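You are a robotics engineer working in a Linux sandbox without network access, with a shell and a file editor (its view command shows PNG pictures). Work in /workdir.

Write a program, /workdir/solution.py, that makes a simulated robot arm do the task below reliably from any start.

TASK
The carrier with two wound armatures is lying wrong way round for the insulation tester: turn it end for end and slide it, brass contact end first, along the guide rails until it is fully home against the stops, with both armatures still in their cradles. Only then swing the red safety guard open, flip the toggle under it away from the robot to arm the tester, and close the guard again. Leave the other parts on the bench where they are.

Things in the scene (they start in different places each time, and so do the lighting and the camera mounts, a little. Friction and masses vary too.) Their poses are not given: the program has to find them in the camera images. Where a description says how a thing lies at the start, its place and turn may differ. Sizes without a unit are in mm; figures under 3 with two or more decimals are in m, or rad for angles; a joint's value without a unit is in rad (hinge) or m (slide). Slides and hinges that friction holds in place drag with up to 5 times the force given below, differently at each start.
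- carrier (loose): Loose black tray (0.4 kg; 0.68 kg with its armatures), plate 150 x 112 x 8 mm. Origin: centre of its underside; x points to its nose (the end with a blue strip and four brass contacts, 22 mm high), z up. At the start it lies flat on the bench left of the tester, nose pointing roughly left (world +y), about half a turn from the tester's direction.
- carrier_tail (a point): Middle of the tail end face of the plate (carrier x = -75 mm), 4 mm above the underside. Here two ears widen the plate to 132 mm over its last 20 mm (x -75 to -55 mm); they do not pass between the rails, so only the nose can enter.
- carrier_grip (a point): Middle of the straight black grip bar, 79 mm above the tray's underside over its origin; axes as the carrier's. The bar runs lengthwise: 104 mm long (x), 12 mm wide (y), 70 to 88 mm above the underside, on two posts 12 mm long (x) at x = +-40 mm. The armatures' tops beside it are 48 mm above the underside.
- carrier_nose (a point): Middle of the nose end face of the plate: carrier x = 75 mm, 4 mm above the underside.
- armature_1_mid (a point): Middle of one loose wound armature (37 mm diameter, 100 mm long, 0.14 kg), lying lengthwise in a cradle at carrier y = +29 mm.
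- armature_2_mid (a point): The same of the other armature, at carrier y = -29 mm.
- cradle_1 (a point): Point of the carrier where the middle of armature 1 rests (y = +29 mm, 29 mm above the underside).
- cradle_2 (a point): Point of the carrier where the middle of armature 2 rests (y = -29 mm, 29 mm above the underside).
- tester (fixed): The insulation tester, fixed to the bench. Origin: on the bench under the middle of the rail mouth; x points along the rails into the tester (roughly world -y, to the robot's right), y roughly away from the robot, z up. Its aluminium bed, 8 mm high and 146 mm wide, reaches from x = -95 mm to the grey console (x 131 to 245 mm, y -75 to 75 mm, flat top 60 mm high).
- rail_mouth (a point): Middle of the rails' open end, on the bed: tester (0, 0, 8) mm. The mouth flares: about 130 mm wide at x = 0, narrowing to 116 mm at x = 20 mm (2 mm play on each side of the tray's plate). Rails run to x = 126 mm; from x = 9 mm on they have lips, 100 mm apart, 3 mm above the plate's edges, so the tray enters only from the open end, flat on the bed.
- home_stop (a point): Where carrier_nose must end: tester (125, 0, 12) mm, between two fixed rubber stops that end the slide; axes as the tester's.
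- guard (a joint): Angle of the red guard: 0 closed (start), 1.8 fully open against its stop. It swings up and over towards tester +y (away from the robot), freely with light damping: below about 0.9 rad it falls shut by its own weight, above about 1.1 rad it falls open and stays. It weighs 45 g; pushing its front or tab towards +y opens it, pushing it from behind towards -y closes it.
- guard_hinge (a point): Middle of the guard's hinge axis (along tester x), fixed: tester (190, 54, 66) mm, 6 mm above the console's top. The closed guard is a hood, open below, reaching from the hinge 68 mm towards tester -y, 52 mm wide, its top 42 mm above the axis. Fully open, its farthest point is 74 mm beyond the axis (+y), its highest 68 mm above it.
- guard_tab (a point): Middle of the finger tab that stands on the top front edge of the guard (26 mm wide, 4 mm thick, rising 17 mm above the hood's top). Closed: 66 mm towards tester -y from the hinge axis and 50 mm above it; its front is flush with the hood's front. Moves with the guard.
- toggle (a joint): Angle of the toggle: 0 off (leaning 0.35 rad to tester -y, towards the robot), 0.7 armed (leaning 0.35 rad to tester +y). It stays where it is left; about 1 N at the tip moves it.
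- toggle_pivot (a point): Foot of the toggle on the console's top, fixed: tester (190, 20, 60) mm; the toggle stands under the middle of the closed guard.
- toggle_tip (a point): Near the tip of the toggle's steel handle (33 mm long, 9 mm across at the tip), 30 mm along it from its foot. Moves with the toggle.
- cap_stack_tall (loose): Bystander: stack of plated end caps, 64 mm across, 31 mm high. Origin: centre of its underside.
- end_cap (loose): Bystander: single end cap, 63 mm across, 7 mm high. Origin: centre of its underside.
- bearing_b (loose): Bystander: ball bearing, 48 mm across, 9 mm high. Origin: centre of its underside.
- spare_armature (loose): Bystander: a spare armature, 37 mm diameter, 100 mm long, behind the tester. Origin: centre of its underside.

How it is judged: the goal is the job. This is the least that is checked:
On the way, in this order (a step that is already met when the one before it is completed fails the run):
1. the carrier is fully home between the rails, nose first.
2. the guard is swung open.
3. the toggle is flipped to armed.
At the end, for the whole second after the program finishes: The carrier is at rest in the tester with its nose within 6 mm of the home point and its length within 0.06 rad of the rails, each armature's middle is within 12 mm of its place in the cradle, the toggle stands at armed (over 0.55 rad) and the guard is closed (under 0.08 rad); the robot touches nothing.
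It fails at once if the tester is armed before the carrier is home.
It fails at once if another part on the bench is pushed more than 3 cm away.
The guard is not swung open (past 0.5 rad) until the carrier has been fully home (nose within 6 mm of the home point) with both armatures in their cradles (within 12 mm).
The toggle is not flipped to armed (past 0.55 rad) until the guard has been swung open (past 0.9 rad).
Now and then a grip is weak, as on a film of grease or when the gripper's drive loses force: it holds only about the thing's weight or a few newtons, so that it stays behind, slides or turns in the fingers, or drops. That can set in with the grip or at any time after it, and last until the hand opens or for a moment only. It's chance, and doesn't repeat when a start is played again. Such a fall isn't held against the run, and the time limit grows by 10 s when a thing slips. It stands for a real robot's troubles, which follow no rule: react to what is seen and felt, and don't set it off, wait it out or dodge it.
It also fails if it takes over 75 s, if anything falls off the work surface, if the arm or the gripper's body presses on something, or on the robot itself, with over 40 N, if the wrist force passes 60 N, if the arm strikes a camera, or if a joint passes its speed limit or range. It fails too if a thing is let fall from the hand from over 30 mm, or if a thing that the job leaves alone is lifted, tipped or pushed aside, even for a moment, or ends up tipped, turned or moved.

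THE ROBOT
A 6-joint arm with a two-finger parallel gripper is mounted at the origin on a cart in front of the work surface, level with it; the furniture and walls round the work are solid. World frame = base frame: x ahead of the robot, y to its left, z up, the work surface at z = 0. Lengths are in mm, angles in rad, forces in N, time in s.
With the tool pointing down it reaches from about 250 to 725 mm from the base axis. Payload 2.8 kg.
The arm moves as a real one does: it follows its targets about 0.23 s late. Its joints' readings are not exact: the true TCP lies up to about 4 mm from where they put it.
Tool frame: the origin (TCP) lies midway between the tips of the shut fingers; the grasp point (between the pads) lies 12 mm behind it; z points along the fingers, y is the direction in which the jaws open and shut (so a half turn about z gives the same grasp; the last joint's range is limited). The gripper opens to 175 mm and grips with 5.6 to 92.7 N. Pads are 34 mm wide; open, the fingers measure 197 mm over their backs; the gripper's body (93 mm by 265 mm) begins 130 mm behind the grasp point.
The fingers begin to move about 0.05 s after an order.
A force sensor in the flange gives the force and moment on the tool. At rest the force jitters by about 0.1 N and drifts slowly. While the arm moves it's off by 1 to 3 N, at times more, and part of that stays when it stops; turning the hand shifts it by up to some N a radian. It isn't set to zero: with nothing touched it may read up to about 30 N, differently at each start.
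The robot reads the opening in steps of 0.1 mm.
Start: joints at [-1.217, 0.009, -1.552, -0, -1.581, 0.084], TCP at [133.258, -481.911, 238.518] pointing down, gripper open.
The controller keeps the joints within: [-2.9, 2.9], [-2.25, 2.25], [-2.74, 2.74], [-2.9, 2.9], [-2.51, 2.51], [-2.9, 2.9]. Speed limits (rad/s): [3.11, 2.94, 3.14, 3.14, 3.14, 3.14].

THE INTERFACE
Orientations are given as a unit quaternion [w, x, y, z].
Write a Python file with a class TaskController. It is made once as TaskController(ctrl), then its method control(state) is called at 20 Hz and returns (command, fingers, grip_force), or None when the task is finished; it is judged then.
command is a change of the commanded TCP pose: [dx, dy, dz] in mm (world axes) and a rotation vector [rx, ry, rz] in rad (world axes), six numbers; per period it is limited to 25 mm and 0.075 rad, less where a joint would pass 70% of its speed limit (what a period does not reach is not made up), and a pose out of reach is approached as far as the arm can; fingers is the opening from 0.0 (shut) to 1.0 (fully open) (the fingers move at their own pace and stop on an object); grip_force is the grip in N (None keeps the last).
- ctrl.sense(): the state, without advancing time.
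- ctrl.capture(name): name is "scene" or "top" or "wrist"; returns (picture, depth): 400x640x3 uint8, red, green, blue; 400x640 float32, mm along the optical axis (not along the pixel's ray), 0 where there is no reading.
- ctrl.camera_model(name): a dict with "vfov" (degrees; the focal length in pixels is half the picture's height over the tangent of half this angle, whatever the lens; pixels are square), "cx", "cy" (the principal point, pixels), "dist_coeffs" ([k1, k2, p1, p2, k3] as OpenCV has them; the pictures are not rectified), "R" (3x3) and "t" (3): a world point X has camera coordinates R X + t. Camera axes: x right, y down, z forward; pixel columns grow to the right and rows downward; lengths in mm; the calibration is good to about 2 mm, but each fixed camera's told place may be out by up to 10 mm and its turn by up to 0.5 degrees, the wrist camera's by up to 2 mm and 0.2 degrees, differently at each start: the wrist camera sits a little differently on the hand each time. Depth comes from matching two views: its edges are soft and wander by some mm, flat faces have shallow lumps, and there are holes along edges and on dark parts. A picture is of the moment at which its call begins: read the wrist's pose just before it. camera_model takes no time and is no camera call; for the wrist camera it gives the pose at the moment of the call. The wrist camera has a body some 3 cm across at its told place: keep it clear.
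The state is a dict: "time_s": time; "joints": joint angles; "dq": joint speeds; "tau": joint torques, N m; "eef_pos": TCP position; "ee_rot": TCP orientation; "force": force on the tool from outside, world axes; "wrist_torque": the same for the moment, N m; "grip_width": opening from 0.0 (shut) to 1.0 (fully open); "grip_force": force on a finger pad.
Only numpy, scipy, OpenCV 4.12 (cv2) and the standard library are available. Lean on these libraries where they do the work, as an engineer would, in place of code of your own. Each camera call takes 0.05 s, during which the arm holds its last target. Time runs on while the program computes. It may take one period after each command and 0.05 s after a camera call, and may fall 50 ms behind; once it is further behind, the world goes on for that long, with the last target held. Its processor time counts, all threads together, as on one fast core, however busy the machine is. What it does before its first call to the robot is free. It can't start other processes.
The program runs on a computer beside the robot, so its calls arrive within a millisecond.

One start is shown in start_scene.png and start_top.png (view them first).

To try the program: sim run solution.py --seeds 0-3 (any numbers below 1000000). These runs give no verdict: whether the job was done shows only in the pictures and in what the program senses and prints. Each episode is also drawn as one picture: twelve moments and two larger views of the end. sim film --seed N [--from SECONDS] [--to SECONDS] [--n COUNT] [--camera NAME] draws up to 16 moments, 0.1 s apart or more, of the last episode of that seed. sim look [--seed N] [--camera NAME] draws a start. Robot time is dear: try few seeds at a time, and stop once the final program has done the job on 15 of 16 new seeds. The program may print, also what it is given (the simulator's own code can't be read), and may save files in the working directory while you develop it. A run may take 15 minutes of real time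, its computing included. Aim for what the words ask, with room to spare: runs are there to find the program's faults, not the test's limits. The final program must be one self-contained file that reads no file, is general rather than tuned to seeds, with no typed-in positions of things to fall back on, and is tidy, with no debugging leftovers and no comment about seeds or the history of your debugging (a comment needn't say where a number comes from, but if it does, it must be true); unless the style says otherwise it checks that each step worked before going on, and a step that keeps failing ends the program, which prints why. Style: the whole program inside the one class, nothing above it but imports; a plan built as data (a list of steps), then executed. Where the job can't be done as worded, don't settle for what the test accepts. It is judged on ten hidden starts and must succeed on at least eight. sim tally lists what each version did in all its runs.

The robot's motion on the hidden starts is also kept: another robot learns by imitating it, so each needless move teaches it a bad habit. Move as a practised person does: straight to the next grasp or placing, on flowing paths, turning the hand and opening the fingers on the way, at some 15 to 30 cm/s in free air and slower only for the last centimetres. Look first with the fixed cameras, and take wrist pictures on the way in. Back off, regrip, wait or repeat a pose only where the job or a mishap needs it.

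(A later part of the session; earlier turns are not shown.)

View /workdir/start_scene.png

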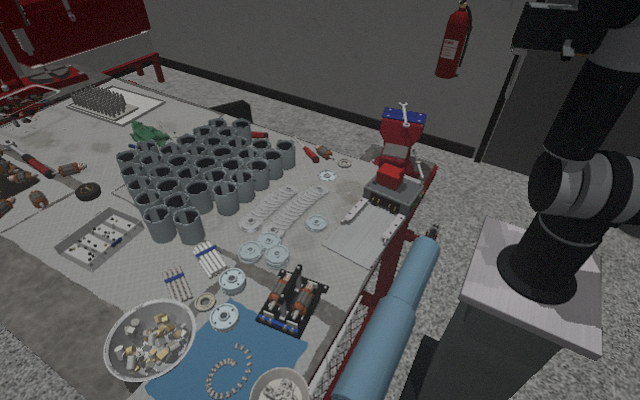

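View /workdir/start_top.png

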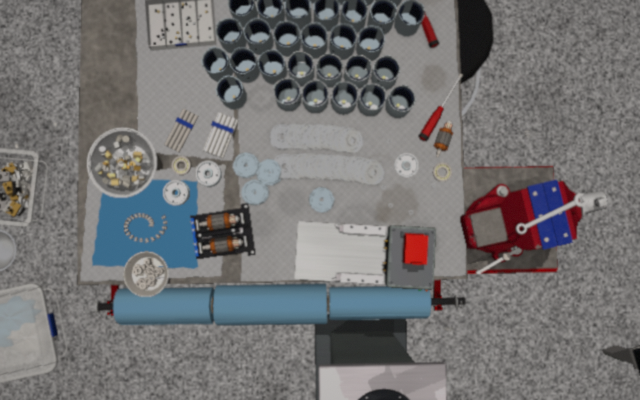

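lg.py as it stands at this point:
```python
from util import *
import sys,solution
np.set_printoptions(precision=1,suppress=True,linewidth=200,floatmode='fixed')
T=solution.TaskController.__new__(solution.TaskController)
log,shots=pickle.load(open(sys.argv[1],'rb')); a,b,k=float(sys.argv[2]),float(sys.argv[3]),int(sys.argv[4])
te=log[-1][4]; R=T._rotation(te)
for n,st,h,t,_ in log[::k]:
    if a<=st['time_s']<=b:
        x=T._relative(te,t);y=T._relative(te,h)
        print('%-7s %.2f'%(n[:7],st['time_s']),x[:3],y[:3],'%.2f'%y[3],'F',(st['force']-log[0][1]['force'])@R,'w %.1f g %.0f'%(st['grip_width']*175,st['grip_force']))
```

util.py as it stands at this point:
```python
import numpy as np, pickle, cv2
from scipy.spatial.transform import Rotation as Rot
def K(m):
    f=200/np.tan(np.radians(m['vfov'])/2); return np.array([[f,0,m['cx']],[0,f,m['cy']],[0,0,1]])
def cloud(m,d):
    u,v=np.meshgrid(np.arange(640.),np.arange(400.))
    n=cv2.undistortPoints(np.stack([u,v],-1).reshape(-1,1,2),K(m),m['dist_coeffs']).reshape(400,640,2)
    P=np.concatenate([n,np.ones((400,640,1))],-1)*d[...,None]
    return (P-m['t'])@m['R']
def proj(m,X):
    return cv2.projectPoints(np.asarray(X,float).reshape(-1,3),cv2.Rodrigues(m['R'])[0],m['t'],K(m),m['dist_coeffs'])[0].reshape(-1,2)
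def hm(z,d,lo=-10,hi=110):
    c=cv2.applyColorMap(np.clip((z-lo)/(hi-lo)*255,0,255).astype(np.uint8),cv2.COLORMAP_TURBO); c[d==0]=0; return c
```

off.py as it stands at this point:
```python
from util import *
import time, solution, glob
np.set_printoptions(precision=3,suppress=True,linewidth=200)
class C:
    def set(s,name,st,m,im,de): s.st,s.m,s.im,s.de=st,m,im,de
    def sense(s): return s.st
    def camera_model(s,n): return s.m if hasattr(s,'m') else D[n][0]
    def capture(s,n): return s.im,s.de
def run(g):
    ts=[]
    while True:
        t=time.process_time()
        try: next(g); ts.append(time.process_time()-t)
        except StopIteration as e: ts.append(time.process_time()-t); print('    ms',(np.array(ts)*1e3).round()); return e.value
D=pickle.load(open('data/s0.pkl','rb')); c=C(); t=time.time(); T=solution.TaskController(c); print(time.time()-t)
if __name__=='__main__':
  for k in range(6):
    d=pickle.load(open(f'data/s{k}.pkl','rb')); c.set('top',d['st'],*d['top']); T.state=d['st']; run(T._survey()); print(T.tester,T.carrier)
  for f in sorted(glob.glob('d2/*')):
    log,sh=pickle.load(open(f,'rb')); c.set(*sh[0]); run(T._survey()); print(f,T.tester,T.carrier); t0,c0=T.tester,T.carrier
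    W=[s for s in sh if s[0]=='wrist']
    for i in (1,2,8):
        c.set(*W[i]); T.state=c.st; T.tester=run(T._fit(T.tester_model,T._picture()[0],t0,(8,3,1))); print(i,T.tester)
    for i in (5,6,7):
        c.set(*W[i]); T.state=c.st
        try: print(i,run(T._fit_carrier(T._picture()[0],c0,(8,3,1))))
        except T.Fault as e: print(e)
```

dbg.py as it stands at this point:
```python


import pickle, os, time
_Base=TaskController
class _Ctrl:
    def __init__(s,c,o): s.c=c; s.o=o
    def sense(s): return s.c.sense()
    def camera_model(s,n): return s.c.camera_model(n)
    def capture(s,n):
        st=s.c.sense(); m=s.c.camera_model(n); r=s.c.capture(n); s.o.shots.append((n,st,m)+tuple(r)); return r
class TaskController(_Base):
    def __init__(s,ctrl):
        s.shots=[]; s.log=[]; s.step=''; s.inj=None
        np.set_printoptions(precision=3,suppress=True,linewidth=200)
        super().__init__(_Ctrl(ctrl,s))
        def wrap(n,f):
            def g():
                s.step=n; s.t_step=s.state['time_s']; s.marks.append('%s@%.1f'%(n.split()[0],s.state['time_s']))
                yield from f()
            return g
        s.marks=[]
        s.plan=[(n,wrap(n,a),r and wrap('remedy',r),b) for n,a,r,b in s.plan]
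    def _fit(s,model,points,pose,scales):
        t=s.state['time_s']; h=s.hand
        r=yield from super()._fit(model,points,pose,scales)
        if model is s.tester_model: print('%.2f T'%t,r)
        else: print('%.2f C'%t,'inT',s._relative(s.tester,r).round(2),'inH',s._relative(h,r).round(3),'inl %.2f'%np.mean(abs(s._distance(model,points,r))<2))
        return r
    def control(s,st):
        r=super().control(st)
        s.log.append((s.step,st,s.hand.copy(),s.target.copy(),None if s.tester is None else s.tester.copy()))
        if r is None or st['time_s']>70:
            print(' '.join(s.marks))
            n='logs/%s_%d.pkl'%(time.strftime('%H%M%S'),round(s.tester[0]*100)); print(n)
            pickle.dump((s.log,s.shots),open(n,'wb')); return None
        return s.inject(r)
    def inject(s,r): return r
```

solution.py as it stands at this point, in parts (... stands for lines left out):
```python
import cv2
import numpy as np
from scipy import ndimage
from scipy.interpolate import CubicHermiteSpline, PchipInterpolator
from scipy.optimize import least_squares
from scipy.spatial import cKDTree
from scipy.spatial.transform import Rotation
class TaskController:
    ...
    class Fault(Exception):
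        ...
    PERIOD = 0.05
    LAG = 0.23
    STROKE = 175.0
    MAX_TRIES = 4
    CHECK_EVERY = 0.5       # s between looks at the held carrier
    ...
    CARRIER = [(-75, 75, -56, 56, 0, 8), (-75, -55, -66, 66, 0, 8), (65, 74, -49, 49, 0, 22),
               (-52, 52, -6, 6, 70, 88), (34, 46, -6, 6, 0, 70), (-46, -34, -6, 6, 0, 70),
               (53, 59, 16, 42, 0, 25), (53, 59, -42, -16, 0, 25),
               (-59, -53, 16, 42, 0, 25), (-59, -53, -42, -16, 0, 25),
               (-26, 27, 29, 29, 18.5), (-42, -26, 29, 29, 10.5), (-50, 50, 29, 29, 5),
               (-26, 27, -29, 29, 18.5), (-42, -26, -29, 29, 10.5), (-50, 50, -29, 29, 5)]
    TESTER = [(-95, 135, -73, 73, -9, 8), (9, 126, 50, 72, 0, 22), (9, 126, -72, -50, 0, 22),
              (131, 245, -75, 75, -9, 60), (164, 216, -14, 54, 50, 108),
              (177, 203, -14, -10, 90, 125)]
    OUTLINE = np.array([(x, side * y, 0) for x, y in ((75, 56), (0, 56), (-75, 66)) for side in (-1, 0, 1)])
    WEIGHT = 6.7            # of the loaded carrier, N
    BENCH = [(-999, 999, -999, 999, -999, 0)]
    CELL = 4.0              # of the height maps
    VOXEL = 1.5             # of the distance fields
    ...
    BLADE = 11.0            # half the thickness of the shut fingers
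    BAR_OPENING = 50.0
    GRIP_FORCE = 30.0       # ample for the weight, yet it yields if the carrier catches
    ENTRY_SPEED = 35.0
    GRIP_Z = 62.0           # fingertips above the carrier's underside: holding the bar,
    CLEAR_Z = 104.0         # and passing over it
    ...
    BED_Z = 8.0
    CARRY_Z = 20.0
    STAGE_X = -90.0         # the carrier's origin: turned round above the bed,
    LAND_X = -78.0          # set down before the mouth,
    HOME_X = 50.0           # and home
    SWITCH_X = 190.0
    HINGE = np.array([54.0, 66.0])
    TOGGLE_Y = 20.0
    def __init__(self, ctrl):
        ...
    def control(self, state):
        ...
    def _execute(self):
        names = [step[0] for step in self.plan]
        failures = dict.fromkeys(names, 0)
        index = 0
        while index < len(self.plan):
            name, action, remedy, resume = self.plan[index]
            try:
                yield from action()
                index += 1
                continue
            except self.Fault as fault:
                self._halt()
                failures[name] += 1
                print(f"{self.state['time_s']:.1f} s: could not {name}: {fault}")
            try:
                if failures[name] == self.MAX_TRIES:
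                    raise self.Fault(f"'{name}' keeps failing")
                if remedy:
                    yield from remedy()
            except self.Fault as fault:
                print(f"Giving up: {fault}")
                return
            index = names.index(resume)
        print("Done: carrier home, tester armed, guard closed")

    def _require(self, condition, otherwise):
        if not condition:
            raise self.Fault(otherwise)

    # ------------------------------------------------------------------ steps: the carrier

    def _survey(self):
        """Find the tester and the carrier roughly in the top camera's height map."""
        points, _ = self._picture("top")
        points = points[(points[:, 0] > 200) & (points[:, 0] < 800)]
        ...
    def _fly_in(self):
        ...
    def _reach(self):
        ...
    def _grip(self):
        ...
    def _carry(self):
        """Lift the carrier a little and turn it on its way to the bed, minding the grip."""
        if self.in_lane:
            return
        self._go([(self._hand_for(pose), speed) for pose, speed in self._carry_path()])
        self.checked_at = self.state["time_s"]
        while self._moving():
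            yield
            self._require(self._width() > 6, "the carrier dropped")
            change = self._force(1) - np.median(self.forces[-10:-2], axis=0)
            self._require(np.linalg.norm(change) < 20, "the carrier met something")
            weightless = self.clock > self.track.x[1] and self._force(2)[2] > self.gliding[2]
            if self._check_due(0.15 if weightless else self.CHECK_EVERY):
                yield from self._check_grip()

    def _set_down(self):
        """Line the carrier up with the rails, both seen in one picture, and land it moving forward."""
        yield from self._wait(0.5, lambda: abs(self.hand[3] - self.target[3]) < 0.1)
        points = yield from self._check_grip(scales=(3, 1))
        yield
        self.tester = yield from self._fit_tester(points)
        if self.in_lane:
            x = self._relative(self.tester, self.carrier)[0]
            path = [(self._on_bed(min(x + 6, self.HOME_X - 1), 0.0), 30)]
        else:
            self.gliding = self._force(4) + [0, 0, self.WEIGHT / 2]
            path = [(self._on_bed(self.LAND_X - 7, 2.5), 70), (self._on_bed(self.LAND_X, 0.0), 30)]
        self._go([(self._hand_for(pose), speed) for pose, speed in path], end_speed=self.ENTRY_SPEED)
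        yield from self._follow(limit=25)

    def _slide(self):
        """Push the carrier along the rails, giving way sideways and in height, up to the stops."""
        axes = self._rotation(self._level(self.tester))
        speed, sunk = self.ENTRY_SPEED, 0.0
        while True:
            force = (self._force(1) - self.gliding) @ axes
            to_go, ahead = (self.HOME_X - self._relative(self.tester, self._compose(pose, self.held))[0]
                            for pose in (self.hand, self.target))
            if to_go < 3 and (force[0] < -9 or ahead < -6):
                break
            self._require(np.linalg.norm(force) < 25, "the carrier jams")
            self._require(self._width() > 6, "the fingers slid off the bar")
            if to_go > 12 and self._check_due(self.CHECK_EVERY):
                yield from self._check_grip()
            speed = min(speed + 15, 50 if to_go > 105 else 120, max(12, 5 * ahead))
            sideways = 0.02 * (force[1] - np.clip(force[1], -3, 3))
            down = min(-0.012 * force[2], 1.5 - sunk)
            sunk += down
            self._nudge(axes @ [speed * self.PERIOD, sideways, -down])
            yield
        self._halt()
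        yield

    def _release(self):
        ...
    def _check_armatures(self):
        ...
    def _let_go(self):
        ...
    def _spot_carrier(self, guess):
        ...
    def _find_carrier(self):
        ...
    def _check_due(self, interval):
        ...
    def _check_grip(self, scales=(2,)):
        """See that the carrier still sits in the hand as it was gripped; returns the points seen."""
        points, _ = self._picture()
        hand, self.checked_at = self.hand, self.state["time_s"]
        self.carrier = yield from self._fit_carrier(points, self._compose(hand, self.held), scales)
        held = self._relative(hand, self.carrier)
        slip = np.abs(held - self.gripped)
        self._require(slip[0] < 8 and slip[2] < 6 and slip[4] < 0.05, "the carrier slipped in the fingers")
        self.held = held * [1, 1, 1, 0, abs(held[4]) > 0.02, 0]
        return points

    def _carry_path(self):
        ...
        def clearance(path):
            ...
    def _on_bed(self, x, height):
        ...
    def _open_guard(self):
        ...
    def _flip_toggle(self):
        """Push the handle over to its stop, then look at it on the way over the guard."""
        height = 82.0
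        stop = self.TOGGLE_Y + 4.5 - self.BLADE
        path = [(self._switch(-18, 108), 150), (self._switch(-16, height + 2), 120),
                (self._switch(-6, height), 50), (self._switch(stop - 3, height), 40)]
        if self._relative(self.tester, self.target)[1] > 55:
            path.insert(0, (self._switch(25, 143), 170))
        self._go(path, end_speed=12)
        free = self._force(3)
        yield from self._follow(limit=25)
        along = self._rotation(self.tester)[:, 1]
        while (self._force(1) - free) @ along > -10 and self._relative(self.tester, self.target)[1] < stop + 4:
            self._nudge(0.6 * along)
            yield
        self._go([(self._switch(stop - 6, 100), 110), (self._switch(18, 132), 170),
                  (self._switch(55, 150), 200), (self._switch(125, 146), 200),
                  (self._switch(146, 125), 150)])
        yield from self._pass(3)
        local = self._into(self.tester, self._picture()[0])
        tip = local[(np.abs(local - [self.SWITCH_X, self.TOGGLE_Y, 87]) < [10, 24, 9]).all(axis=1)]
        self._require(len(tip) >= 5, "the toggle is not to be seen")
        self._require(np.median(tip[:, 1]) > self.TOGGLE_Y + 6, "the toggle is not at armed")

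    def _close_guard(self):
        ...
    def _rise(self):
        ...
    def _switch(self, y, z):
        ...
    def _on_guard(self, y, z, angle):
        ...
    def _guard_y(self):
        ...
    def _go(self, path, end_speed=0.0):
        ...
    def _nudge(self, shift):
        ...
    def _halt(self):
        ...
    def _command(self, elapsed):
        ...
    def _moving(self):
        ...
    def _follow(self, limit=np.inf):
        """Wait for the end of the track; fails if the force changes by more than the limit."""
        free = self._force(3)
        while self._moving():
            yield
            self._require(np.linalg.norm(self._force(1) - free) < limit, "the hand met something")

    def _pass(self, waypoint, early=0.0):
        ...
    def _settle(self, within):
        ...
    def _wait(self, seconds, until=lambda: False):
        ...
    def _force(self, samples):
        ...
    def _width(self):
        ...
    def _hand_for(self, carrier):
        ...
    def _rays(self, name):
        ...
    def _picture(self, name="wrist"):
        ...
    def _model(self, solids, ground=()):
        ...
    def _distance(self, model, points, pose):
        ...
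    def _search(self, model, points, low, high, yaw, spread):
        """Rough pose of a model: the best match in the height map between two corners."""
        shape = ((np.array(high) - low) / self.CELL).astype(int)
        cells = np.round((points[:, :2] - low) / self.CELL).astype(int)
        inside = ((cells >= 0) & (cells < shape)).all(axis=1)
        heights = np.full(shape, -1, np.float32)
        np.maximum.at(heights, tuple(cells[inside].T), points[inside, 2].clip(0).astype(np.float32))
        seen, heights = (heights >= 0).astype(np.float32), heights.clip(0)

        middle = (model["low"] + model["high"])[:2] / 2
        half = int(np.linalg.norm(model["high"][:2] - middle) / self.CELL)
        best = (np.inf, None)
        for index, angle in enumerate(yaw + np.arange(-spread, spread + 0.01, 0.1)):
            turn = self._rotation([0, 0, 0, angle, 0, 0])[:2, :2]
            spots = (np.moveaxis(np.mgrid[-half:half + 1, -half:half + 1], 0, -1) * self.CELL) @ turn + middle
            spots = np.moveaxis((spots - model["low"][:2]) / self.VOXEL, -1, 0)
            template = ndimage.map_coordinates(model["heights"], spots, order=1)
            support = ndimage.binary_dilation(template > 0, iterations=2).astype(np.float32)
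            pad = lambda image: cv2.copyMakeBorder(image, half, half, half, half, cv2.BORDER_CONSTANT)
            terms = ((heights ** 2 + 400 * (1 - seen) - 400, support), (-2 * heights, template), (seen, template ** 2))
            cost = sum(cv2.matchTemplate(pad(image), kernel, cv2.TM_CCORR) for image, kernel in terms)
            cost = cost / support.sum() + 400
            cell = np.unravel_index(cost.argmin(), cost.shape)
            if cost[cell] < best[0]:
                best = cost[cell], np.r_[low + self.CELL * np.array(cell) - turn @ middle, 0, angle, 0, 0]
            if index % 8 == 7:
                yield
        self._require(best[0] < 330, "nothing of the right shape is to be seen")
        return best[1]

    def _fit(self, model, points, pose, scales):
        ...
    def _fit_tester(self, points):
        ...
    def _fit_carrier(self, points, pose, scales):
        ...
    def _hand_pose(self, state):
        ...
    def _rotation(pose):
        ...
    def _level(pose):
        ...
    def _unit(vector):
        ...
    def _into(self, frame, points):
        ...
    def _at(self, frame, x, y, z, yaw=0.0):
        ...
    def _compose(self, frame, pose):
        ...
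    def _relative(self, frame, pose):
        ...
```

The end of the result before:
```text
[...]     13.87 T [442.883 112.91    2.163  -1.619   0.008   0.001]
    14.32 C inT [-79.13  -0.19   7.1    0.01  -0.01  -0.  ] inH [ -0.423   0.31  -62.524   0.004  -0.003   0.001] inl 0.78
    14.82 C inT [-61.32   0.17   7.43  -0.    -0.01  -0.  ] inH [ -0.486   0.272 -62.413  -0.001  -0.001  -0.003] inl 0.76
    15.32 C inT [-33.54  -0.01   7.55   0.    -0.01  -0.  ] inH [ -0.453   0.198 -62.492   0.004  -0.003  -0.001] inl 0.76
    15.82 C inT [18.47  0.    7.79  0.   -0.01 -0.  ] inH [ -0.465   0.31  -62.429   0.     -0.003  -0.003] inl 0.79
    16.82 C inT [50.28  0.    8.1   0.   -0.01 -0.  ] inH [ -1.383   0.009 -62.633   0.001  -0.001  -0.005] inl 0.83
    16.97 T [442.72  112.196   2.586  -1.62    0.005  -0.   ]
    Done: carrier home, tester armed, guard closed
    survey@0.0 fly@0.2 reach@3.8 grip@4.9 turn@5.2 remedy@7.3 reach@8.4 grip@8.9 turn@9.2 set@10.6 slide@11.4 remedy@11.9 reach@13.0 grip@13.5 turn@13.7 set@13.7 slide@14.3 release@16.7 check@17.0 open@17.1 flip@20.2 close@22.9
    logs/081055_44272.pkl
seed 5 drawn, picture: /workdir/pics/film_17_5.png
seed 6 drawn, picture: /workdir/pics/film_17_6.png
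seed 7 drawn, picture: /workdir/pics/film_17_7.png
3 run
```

```bash
cd /workdir; python3 lg.py logs/081053_43616.pkl 6.3 9.6 2; echo; python3 lg.py logs/081053_44472.pkl 5.2 7.4 2;  echo; python3 lg.py logs/081053_44472.pkl 11.4 17.4 2; sim film --seed 6 --from 6.2 --to 9.8 --n 12 --camera wrist
```

View /workdir/pics/film_17_6.png

```text
turn th 6.31 [-238.4    3.4   79.9] [-262.4    9.9   81.4] 3.13 F [11.2 -7.1 -6.4] w 11.9 g 30
turn th 6.41 [-228.8    0.3   80.0] [-254.9    7.2   81.5] 3.01 F [ 8.4 -7.0 -6.4] w 11.9 g 30
turn th 6.51 [-219.4   -2.7   80.0] [-246.1    4.0   81.4] 2.88 F [ 8.4 -7.7 -7.0] w 11.9 g 30
remedy  6.61 [-237.2    1.3   82.2] [-237.2    1.3   82.2] 2.74 F [ 7.9 -9.3 -1.8] w 12.9 g 2
remedy  6.76 [-237.2    1.3   82.2] [-226.0   -1.7   83.8] 2.54 F [12.0 -9.4  1.3] w 13.0 g 1
remedy  6.86 [-237.2    1.3   82.2] [-228.9    0.1   84.9] 2.47 F [ 8.0 -8.4  0.3] w 13.0 g 0
remedy  6.96 [-237.2    1.3   82.2] [-234.1    1.8   85.2] 2.44 F [ 6.7 -8.5  0.9] w 13.0 g 0
remedy  7.06 [-237.2    1.3   82.2] [-236.2    1.8   84.4] 2.43 F [ 6.9 -8.9  0.8] w 13.0 g 0
remedy  7.16 [-237.2    1.3   82.2] [-236.3    1.8   84.3] 2.42 F [11.3 -8.8  7.4] w 13.0 g 4
remedy  7.31 [-237.2    1.3   82.2] [-236.4    1.7   84.2] 2.42 F [12.0 -9.1  7.7] w 13.0 g 4
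remedy  7.41 [-237.2    1.3   82.2] [-236.4    1.7   84.3] 2.42 F [12.3 -9.2  7.7] w 13.0 g 4
remedy  7.51 [-237.2    1.3   82.2] [-236.7    1.6   84.0] 2.42 F [ 7.3 -9.3  0.4] w 28.6 g 0
remedy  7.61 [-237.2    1.3   82.2] [-236.7    1.3   83.5] 2.42 F [ 7.5 -9.1  0.5] w 46.6 g 0
remedy  7.76 [-237.2    1.3   82.2] [-236.6    1.1   82.9] 2.42 F [ 7.4 -8.5  0.3] w 49.9 g 0
reach f 7.86 [-237.3    1.3   87.0] [-236.6    1.0   82.7] 2.42 F [ 6.9 -8.6  0.2] w 49.9 g 0
reach f 7.96 [-237.3    1.3   96.1] [-236.6    1.0   82.7] 2.42 F [ 7.3 -9.0 -0.0] w 50.1 g 0
reach f 8.06 [-237.4    1.4  102.2] [-237.1    1.6   84.3] 2.42 F [ 6.9 -8.5 -1.1] w 50.1 g 0
reach f 8.16 [-236.9    1.4  102.4] [-236.9    1.3   89.7] 2.42 F [ 6.9 -9.3 -0.1] w 50.1 g 0
reach f 8.26 [-236.0    1.5  102.4] [-237.3    1.9   96.7] 2.42 F [ 7.0 -8.1 -0.3] w 50.1 g 0
reach f 8.36 [-235.1    1.6  102.4] [-237.5    2.0  100.5] 2.48 F [ 7.7 -9.1  0.6] w 50.1 g 0
reach f 8.46 [-235.1    1.6   98.1] [-237.2    1.6  101.7] 2.58 F [ 8.1 -9.1  0.2] w 50.1 g 0
reach f 8.56 [-235.0    1.6   88.4] [-237.1    1.6  102.1] 2.68 F [ 8.1 -8.0  0.3] w 50.1 g 0
reach f 8.66 [-235.0    1.6   76.7] [-237.1    1.5  101.6] 2.73 F [ 9.2 -8.5  0.9] w 50.1 g 0
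reach f 8.76 [-234.9    1.5   66.4] [-237.7    2.3   96.9] 2.76 F [ 9.2 -8.1  2.3] w 50.1 g 0
reach f 8.86 [-234.9    1.5   60.7] [-237.2    1.8   86.3] 2.77 F [ 9.2 -8.5  0.9] w 50.1 g 0
reach f 8.96 [-234.9    1.5   60.4] [-235.9    1.1   74.7] 2.78 F [ 8.9 -8.2 -0.2] w 50.1 g 0
reach f 9.06 [-234.9    1.5   60.4] [-235.0    0.8   66.5] 2.78 F [ 9.5 -8.0 -0.3] w 50.1 g 0
grip th 9.16 [-234.9    1.5   60.4] [-234.8    1.1   62.9] 2.78 F [ 9.5 -8.1 -0.1] w 50.1 g 0
grip th 9.26 [-234.9    1.5   60.4] [-234.9    1.5   61.9] 2.78 F [ 9.4 -8.2 -0.0] w 34.3 g 0
turn th 9.36 [-234.9    1.5   61.1] [-235.0    1.6   61.5] 2.78 F [ 11.3 -12.0  -0.4] w 11.9 g 32
turn th 9.46 [-234.9    1.5   65.5] [-235.0    1.6   61.5] 2.78 F [ 9.8 -9.2  4.3] w 11.9 g 30
turn th 9.56 [-234.9    1.6   71.6] [-235.0    1.6   61.5] 2.78 F [10.1 -9.1  4.3] w 11.9 g 30

turn th 5.22 [-257.7  -21.0   78.3] [-256.5  -22.0   62.8] 2.78 F [ 9.1  2.9 -1.9] w 13.0 g 1
remedy  5.32 [-256.6  -21.9   68.5] [-256.6  -21.9   68.5] 2.78 F [ 8.1  0.5 -0.3] w 13.0 g 0
remedy  5.47 [-256.6  -21.9   68.5] [-257.6  -21.1   76.0] 2.78 F [8.1 0.7 0.9] w 13.0 g 0
remedy  5.57 [-256.6  -21.9   68.5] [-257.4  -21.2   75.6] 2.77 F [9.0 0.6 0.3] w 13.0 g 0
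remedy  5.67 [-256.6  -21.9   68.5] [-257.2  -21.4   73.2] 2.77 F [ 8.5  0.3 -0.5] w 13.0 g 0
remedy  5.77 [-256.6  -21.9   68.5] [-257.0  -21.5   71.7] 2.77 F [8.4 0.7 0.6] w 13.0 g 0
remedy  5.87 [-256.6  -21.9   68.5] [-257.0  -21.6   70.6] 2.77 F [8.7 1.4 1.2] w 13.0 g 0
remedy  6.02 [-256.6  -21.9   68.5] [-256.9  -21.6   69.6] 2.77 F [8.4 2.1 1.6] w 13.0 g 1
remedy  6.12 [-256.6  -21.9   68.5] [-256.9  -21.6   69.3] 2.77 F [8.6 2.7 1.9] w 13.0 g 1
remedy  6.22 [-256.6  -21.9   68.5] [-256.6  -22.0   68.8] 2.77 F [8.0 0.3 0.5] w 28.6 g 0
remedy  6.32 [-256.6  -21.9   68.5] [-256.5  -22.1   68.6] 2.77 F [8.1 0.2 0.1] w 46.6 g 0
remedy  6.47 [-256.6  -21.9   68.5] [-256.5  -22.1   68.6] 2.77 F [8.3 0.5 0.2] w 49.9 g 0
reach f 6.57 [-256.7  -21.8   67.2] [-256.5  -22.1   68.6] 2.77 F [7.8 0.5 0.3] w 49.9 g 0
reach f 6.67 [-256.9  -21.5   64.4] [-256.5  -22.1   68.6] 2.77 F [7.9 0.7 0.4] w 50.1 g 0
reach f 6.77 [-257.0  -21.2   61.7] [-256.6  -21.9   67.9] 2.77 F [8.4 0.1 0.6] w 50.1 g 0
reach f 6.87 [-257.1  -21.1   60.9] [-256.8  -21.8   65.9] 2.77 F [ 7.8  0.3 -0.1] w 50.1 g 0
grip th 6.97 [-257.1  -21.1   60.9] [-256.9  -21.6   63.5] 2.78 F [ 8.0  0.2 -0.1] w 50.1 g 0
grip th 7.07 [-257.1  -21.1   60.9] [-257.0  -21.6   61.9] 2.78 F [ 8.1  0.1 -0.2] w 34.3 g 0
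turn th 7.17 [-257.1  -21.1   61.5] [-257.1  -21.3   61.5] 2.78 F [10.4  5.9 -0.1] w 11.9 g 28
turn th 7.27 [-257.1  -21.1   66.0] [-257.1  -21.3   61.4] 2.78 F [10.6  3.3  1.1] w 11.9 g 30
turn th 7.37 [-257.1  -21.0   72.1] [-257.1  -21.3   61.4] 2.78 F [9.9 3.0 0.4] w 11.9 g 30

slide i 11.47 [-46.2   0.5  69.7] [-57.8   0.6  70.3] 0.00 F [-1.1  1.2 -5.3] w 11.9 g 30
slide i 11.57 [-40.5   0.5  69.7] [-53.7   0.6  70.1] 0.00 F [-0.8  1.7 -5.9] w 11.9 g 30
slide i 11.67 [-31.7   0.5  69.7] [-49.2   0.7  70.3] 0.00 F [-1.0  1.4  0.1] w 12.6 g 0
slide i 11.77 [-20.2   0.5  69.8] [-43.8   0.9  70.5] 0.00 F [-1.4  0.3 -0.0] w 13.0 g 0
slide i 11.92 [-8.2  0.5 69.9] [-32.6   0.8  70.4] 0.00 F [0.1 1.5 0.2] w 13.0 g 0
slide i 12.02 [ 3.8  0.6 70.0] [-24.6   0.8  70.3] 0.00 F [-0.7  1.6  0.4] w 13.0 g 0
slide i 12.12 [15.8  0.6 70.1] [-14.6   0.8  70.3] 0.00 F [-0.8  2.6  0.4] w 13.0 g 0
slide i 12.22 [27.8  0.6 70.3] [-3.3  1.0 70.3] 0.00 F [-1.7  1.3  0.8] w 13.0 g 1
remedy  12.37 [ 2.5  1.0 70.3] [14.0  1.0 70.4] 0.00 F [-0.9  0.2  0.1] w 13.0 g 1
remedy  12.47 [ 2.5  1.0 70.3] [18.0  1.2 70.6] -0.00 F [ 2.3  1.3 -0.8] w 13.0 g 0
remedy  12.57 [ 2.5  1.0 70.3] [11.8  0.9 70.8] -0.00 F [0.9 0.1 0.2] w 13.0 g 1
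remedy  12.67 [ 2.5  1.0 70.3] [ 6.2  1.0 70.7] 0.00 F [1.2 0.1 0.1] w 13.0 g 1
remedy  12.77 [ 2.5  1.0 70.3] [ 3.7  1.0 70.6] 0.00 F [ 1.3 -0.3  0.7] w 13.0 g 1
remedy  12.92 [ 2.5  1.0 70.3] [ 2.8  1.0 70.5] 0.00 F [ 1.5 -0.4  0.1] w 13.0 g 1
remedy  13.02 [ 2.5  1.0 70.3] [ 2.5  1.1 70.6] 0.00 F [ 0.2  1.5 -0.1] w 18.5 g 0
remedy  13.12 [ 2.5  1.0 70.3] [ 2.4  1.4 70.8] 0.00 F [0.2 1.2 0.0] w 40.3 g 0
remedy  13.22 [ 2.5  1.0 70.3] [ 2.3  1.4 70.8] 0.00 F [ 0.5  1.1 -0.0] w 48.8 g 0
reach f 13.37 [ 1.8  0.9 70.3] [ 2.3  1.3 70.7] 0.00 F [ 0.2  1.7 -0.1] w 49.9 g 0
reach f 13.47 [-2.6  0.9 70.2] [ 2.3  1.1 70.7] 0.00 F [0.6 1.6 0.3] w 49.9 g 0
reach f 13.57 [-10.3   0.8  69.9] [ 1.7  0.9 70.6] 0.00 F [0.5 1.1 0.4] w 50.1 g 0
reach f 13.67 [-19.9   0.6  69.6] [-1.1  0.9 70.5] 0.00 F [ 1.0  1.3 -0.2] w 50.1 g 0
reach f 13.77 [-30.0   0.4  69.3] [-6.8  0.7 70.4] 0.00 F [ 0.8  1.5 -0.1] w 50.1 g 0
reach f 13.87 [-39.3   0.3  69.0] [-14.8   0.3  70.1] 0.00 F [0.7 1.4 0.2] w 50.1 g 0
reach f 13.97 [-46.5   0.2  68.8] [-24.0  -0.1  69.8] 0.00 F [0.1 1.6 0.7] w 50.1 g 0
reach f 14.07 [-50.3   0.1  68.7] [-33.1  -0.5  69.4] 0.00 F [ 0.3  1.2 -0.5] w 50.1 g 0
reach f 14.17 [-50.5   0.1  68.7] [-40.9  -0.8  69.1] 0.00 F [-0.5  0.8  0.2] w 50.1 g 0
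reach f 14.27 [-50.5   0.1  68.7] [-46.3  -0.5  68.9] 0.00 F [-0.2  1.6 -0.2] w 50.1 g 0
grip th 14.37 [-50.5   0.1  68.7] [-48.8  -0.4  68.9] 0.00 F [ 0.1  1.3 -0.3] w 50.1 g 0
grip th 14.47 [-50.5   0.1  68.7] [-49.7  -0.2  68.9] 0.00 F [ 0.4  1.5 -0.5] w 34.3 g 0
set it  14.57 [-50.5   0.1  68.7] [-50.0   0.3  69.1] 0.00 F [-0.6  7.9 -0.6] w 11.9 g 28
set it  14.72 [-50.5   0.1  68.7] [-50.1   0.3  68.9] 0.00 F [ 1.7  3.2 -2.0] w 11.9 g 30
set it  14.82 [-50.0   0.2  68.7] [-50.2   0.3  68.9] 0.00 F [ 1.9  2.4 -2.1] w 11.9 g 30
set it  14.92 [-48.6   0.4  68.9] [-50.2   0.3  68.9] 0.00 F [ 1.8  2.5 -1.5] w 11.9 g 30
set it  15.02 [-46.2   0.6  69.2] [-50.2   0.3  68.9] 0.00 F [ 2.0  2.4 -1.3] w 11.9 g 30
set it  15.12 [-44.1   0.9  69.5] [-50.1   0.3  68.9] 0.00 F [ 1.3  2.1 -2.2] w 11.9 g 30
slide i 15.27 [-38.3   0.9  69.5] [-48.3   1.0  69.0] 0.00 F [-1.0  0.2 -4.7] w 11.9 g 30
slide i 15.37 [-29.6   0.8  69.6] [-45.9   1.6  69.3] -0.00 F [-2.1  1.7 -4.1] w 11.9 g 30
slide i 15.47 [-18.1   0.8  69.6] [-41.4   1.7  69.5] -0.00 F [-2.9  0.8 -4.0] w 11.9 g 30
slide i 15.57 [-6.1  0.7 69.6] [-34.2   1.7  69.7] -0.00 F [-2.6  1.4 -4.1] w 11.9 g 30
slide i 15.67 [ 5.9  0.7 69.6] [-24.3   1.5  69.9] -0.00 F [-1.1  1.7 -4.0] w 11.9 g 30
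slide i 15.82 [17.9  0.7 69.7] [-8.2  1.2 70.0] -0.01 F [-0.8  1.7 -4.1] w 11.9 g 30
slide i 15.92 [29.9  0.6 69.7] [ 0.9  1.2 70.1] -0.00 F [-2.1  0.5 -3.6] w 11.9 g 30
slide i 16.02 [38.6  0.6 69.8] [11.2  1.2 70.1] -0.00 F [-2.2  1.9 -3.0] w 11.9 g 30
slide i 16.12 [43.5  0.5 69.8] [22.4  1.0 70.1] -0.00 F [-1.7  1.4 -2.6] w 11.9 g 30
slide i 16.27 [46.3  0.5 69.8] [36.0  0.8 70.2] -0.01 F [-1.1  1.8 -3.0] w 11.9 g 30
slide i 16.37 [47.9  0.5 69.9] [41.0  0.8 70.2] -0.01 F [-2.3  1.6 -2.6] w 11.9 g 30
slide i 16.47 [49.1  0.5 69.9] [44.0  0.7 70.2] -0.00 F [-2.6  1.9 -1.9] w 11.9 g 30
slide i 16.57 [50.3  0.5 69.9] [46.2  0.7 70.2] -0.00 F [-3.4  1.9 -2.3] w 11.9 g 30
slide i 16.67 [51.5  0.5 70.0] [47.8  0.7 70.2] -0.00 F [-3.3  1.4 -1.8] w 11.9 g 30
slide i 16.77 [52.7  0.5 70.0] [49.3  0.6 70.2] -0.00 F [-2.6  1.4 -1.3] w 11.9 g 30
slide i 16.87 [53.9  0.5 70.1] [50.6  0.5 70.2] -0.00 F [-2.5  1.1 -1.7] w 11.9 g 30
slide i 16.97 [55.1  0.5 70.1] [51.9  0.5 70.3] -0.00 F [-3.8  1.4 -1.1] w 11.9 g 30
slide i 17.07 [56.3  0.5 70.2] [53.1  0.5 70.4] -0.00 F [-3.9  0.8 -0.8] w 11.9 g 30
release 17.17 [53.7  0.5 70.4] [54.4  0.4 70.4] -0.00 F [-3.8  1.2 -0.7] w 11.9 g 30
release 17.27 [53.7  0.5 70.4] [55.1  0.4 70.5] -0.00 F [-0.2  1.7 -0.0] w 17.3 g 0
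picture: /workdir/pics/part_1_6.png
```

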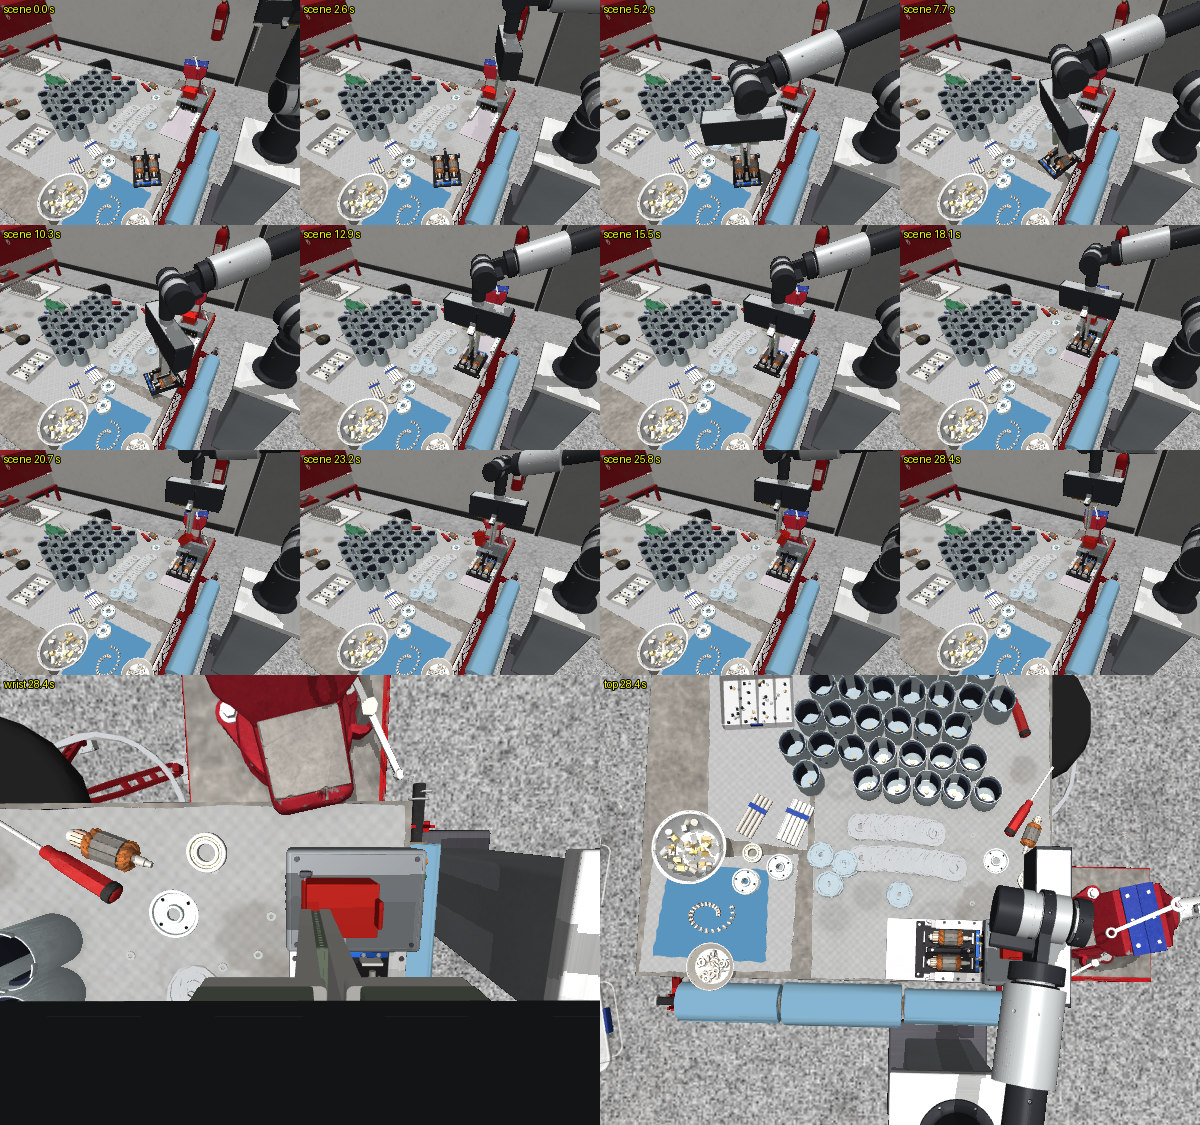

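```bash
cd /workdir; python3 - <<'E'
s=open('solution.py').read()
def rep(a,b):
    global s
    assert s.count(a)==1,a
    s=s.replace(a,b)
rep('''                self._halt()
                failures''','''                if self._moving():
                    self.track = None
                failures''')
rep('''            raise self.Fault(otherwise)
''','''            raise self.Fault(otherwise)

    def _limit(self, force, most, otherwise):
        """Stop pressing and fail if a force is too great."""
        if np.linalg.norm(force) > most:
            self._halt()
            raise self.Fault(otherwise)
''')
rep('''self._require(np.linalg.norm(change) < 20, "the carrier met something")''','''self._limit(change, 15, "the carrier met something")''')
rep('''self._require(np.linalg.norm(force) < 25, "the carrier jams")''','''self._limit(force, 25, "the carrier jams")''')
rep('''self._require(np.linalg.norm(self._force(1) - free) < limit, "the hand met something")''','''self._limit(self._force(1) - free, limit, "the hand met something")''')
rep('''            self._limit(change, 15,''','''            self._limit(change, 20,''')
rep("slip[0] < 8","slip[0] < 6")
rep('''        yield from self._wait(0.5, lambda: abs(self.hand[3] - self.target[3]) < 0.1)
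        points''','''        if not self.in_lane:
            self.gliding = self._force(4) + [0, 0, self.WEIGHT / 2]
            self._go([(self._hand_for(self._on_bed(self.STAGE_X + 2, 6.0)), 25)])
        points''')
rep('''            self.gliding = self._force(4) + [0, 0, self.WEIGHT / 2]
            path = [(self._on_bed(self.LAND_X - 7, 2.5), 70)''','''            path = [(self._on_bed(self.LAND_X - 7, 2.5), 40)''')
open('solution.py','w').write(s)
d=open('dbg.py').read()
d=d.replace("        else: print('%.2f C'","        elif len(scales)>1: print('%.2f C'")
d=d.replace("            print(' '.join(s.marks))","""            print(' '.join(s.marks))
            cl=[s.clutter.query((s.OUTLINE@s._rotation(l[2]).T+l[2][:3])[:,:2],k=[4])[0].min() for l in s.log if l[0].startswith('turn')]
            print('clearance %.0f'%min(cl)); s.ctrl.capture('top')""")
open('dbg.py','w').write(d)
E
cat > marg.py <<'E'
from util import *
import glob,solution,sys
T=solution.TaskController.__new__(solution.TaskController)
for f in sorted(glob.glob('logs/*'))[int(sys.argv[1]):]:
    log,shots=pickle.load(open(f,'rb')); te=log[-1][4]; out=[]
    ts=np.array([l[1]['time_s'] for l in log])
    for s in shots:
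        if s[0]!='wrist': continue
        step=log[np.searchsorted(ts,s[1]['time_s']-.02)][0]
        L=T._into(te,cloud(s[2],s[4])[s[4]>150]); c=s[3][s[4]>150].astype(float)
        if step.startswith('release'):
            b=L[c[:,2]>1.5*c[:,0]+8]; k=(abs(b-[120,0,28])<[6,50,8]).all(1); out.append('blue %d x%.1f'%(k.sum()/2,np.median(b[k,0])))
            out.append('arm %s'%[round(float(np.median(L[(abs(L[:,:2]-[67,y])<8).all(1)&(L[:,2]<83),2])-8),1) for y in (29,-29)])
        if s[1]['time_s']>12 and s[1]['eef_pos'][2]>125 and step[:4] in('flip','clos','open'):
            r=L[c[:,0]>2*c[:,1]+10]; r=r[(abs(r-[190,55,110])<[32,85,48]).all(1)]
            tip=L[(abs(L-[190,20,87])<[10,24,9]).all(1)]; top=L[(abs(L[:,:2]-[190,8])<[20,10]).all(1),2]
            out.append('red %d y%.0f'%(len(r)/2,np.median(r[:,1]))+(' tip %d y%.1f'%(len(tip)/2,np.median(tip[:,1])) if len(tip)>10 else ' top %.1f'%np.median(top)))
    print(f[5:],' | '.join(out))
E
python3 marg.py 0
sed 's/        self._require(best\[0\] < 330/        print("cost",best[0]); self._require(best[0] < 330/' solution.py > /tmp/solution.py; cp util.py off.py /tmp/; ln -sfn /workdir/data /tmp/data; ln -sfn /workdir/d2 /tmp/d2; (cd /tmp; python3 off.py | grep cost | tr '\n' ' ')
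cat > inj2.py <<'E'
    once=set()
    def _spot_carrier(s,g):
        if s.opening>0 and 'spot' not in s.once:
            s.once.add('spot'); return False
        return (yield from super()._spot_carrier(g))
    def _require(s,c,m):
        if m=="the toggle is not at armed" and m not in s.once: s.once.add(m); c=False
        super()._require(c,m)
    def _on_guard(s,y,z,a):
        if s.step not in s.once:
            if s.step.startswith('open'):
                if a>1.3: s.once.add(s.step)
                a*=.5
            else:
                if a<.7: s.once.add(s.step)
                a=1.8-(1.8-a)*.3
        return super()._on_guard(y,z,a)
E
rm -rf injq; mkdir injq; cat solution.py dbg.py inj2.py > dev.py; sed '$d' inj.py >> dev.py; echo "CASES=[[('turn',1.9,None),('slide',1.2,None)]]" >> dev.py; sim run dev.py --seeds 8
```

```text
080419_43861.pkl blue 447 x119.1 | arm [46.0, 45.9] | red 1404 y87 tip 57 y13.1 | red 1782 y93 tip 44 y29.2 | red 1775 y14 top 110.4
080646_43393.pkl blue 424 x118.6 | arm [45.2, 45.3] | red 1755 y92 tip 57 y11.5 | red 1666 y93 tip 49 y27.9 | red 1676 y15 top 113.1 | red 1704 y12 top 108.8
080647_44134.pkl blue 423 x117.8 | arm [45.5, 45.4] | red 1775 y94 tip 50 y11.3 | red 1618 y94 tip 40 y28.4 | red 1662 y16 top 114.9 | red 1763 y13 top 108.4
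080648_44781.pkl blue 462 x117.9 | arm [45.5, 45.4] | red 1721 y93 tip 49 y11.0 | red 1558 y93 tip 45 y27.9 | red 1603 y14 top 113.7 | red 1705 y11 top 108.5
080651_43589.pkl blue 467 x118.6 | arm [45.3, 45.2] | red 1869 y92 tip 60 y11.6 | red 1703 y93 tip 41 y28.5 | red 1698 y15 top 112.4 | red 1757 y13 top 108.9
081053_43616.pkl blue 444 x118.5 | arm [45.7, 45.4] | red 1858 y92 tip 64 y11.6 | red 1699 y92 tip 39 y28.2 | red 1657 y14 top 112.6 | red 1746 y12 top 108.8
081053_44472.pkl blue 433 x118.4 | arm [45.7, 45.3] | red 1806 y94 tip 56 y13.6 | red 1680 y94 tip 45 y29.3 | red 1633 y13 top 110.8
081055_44272.pkl blue 453 x118.2 | arm [45.5, 45.7] | red 1791 y93 tip 53 y11.8 | red 1627 y93 tip 45 y27.2 | red 1660 y16 top 115.6 | red 1767 y12 top 108.7
cost 114.74371 cost 124.184265 cost 122.816284 cost 149.64024 cost 118.4935 cost 141.79858 cost 113.68332 cost 161.06206 cost 121.96826 cost 157.28357 cost 104.012085 cost 130.99893 cost 122.816284 cost 149.64024 cost 104.012085 cost 130.99893 cost 113.68332 cost 161.06206 seed 8: ran (21.82 s, 0.07 s of it while the program computed)
  peaks (forces smoothed over 0.04 s; joint_speed as a share of its limit): {'wrist_N': 11.11, 'joint_speed': 0.44}
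  printed:
    CASE [('turn', 1.9, None), ('slide', 1.2, None)]
    2.42 T [436.679 121.551   3.473  -1.51    0.001   0.004]
    3.42 C inT [-235.5    75.16    0.25    2.98   -0.      0.  ] inH [ 118.261   -3.883 -165.888    0.2     -0.002   -0.001] inl 0.65
    6.83 INJECT
    6.9 s: could not turn the carrier round: the carrier slipped in the fingers
    7.53 C inT [-122.19    2.54    5.83    0.97   -0.03   -0.05] inH [  2.436  -3.525 -79.681   0.065  -0.035  -0.055] inl 0.87
    9.38 C inT [ -4.44 121.63   2.88   1.37   0.04  -0.06] inH [ 210.294  -38.843 -180.086    0.394    0.039   -0.063] inl 0.76
    12.5 s: could not grip the bar: the bar is not between the fingers
    12.82 C inT [ -0.88 154.17   6.56   1.38  -0.11   0.01] inH [ 32.407   2.849 -57.067   0.001  -0.153   0.071] inl 0.40
    14.5 s: could not grip the bar: the bar is not between the fingers
    14.82 C inT [  6.27 200.22  12.43   0.62  -0.01   0.02] inH [ 46.9     1.893 -61.585  -0.756   0.061  -0.062] inl 0.44
    17.7 s: could not grip the bar: the bar is not between the fingers
    18.02 C inT [ 19.21 226.23  12.44   0.36  -0.01  -0.  ] inH [ 25.642  13.636 -62.893  -0.265   0.002  -0.022] inl 0.37
    20.5 s: could not grip the bar: the bar is not between the fingers
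    Giving up: 'grip the bar' keeps failing
    survey@0.0 fly@0.2 reach@3.6 grip@4.7 turn@4.9 remedy@6.9 reach@9.5 grip@11.7 remedy@12.5 reach@13.0 grip@13.7 remedy@14.5 reach@15.0 grip@16.9 remedy@17.7 reach@18.2 grip@19.7
    clearance 16
    logs/081312_43668.pkl
seed 8 drawn, picture: /workdir/pics/film_18_8.png
1 run
```

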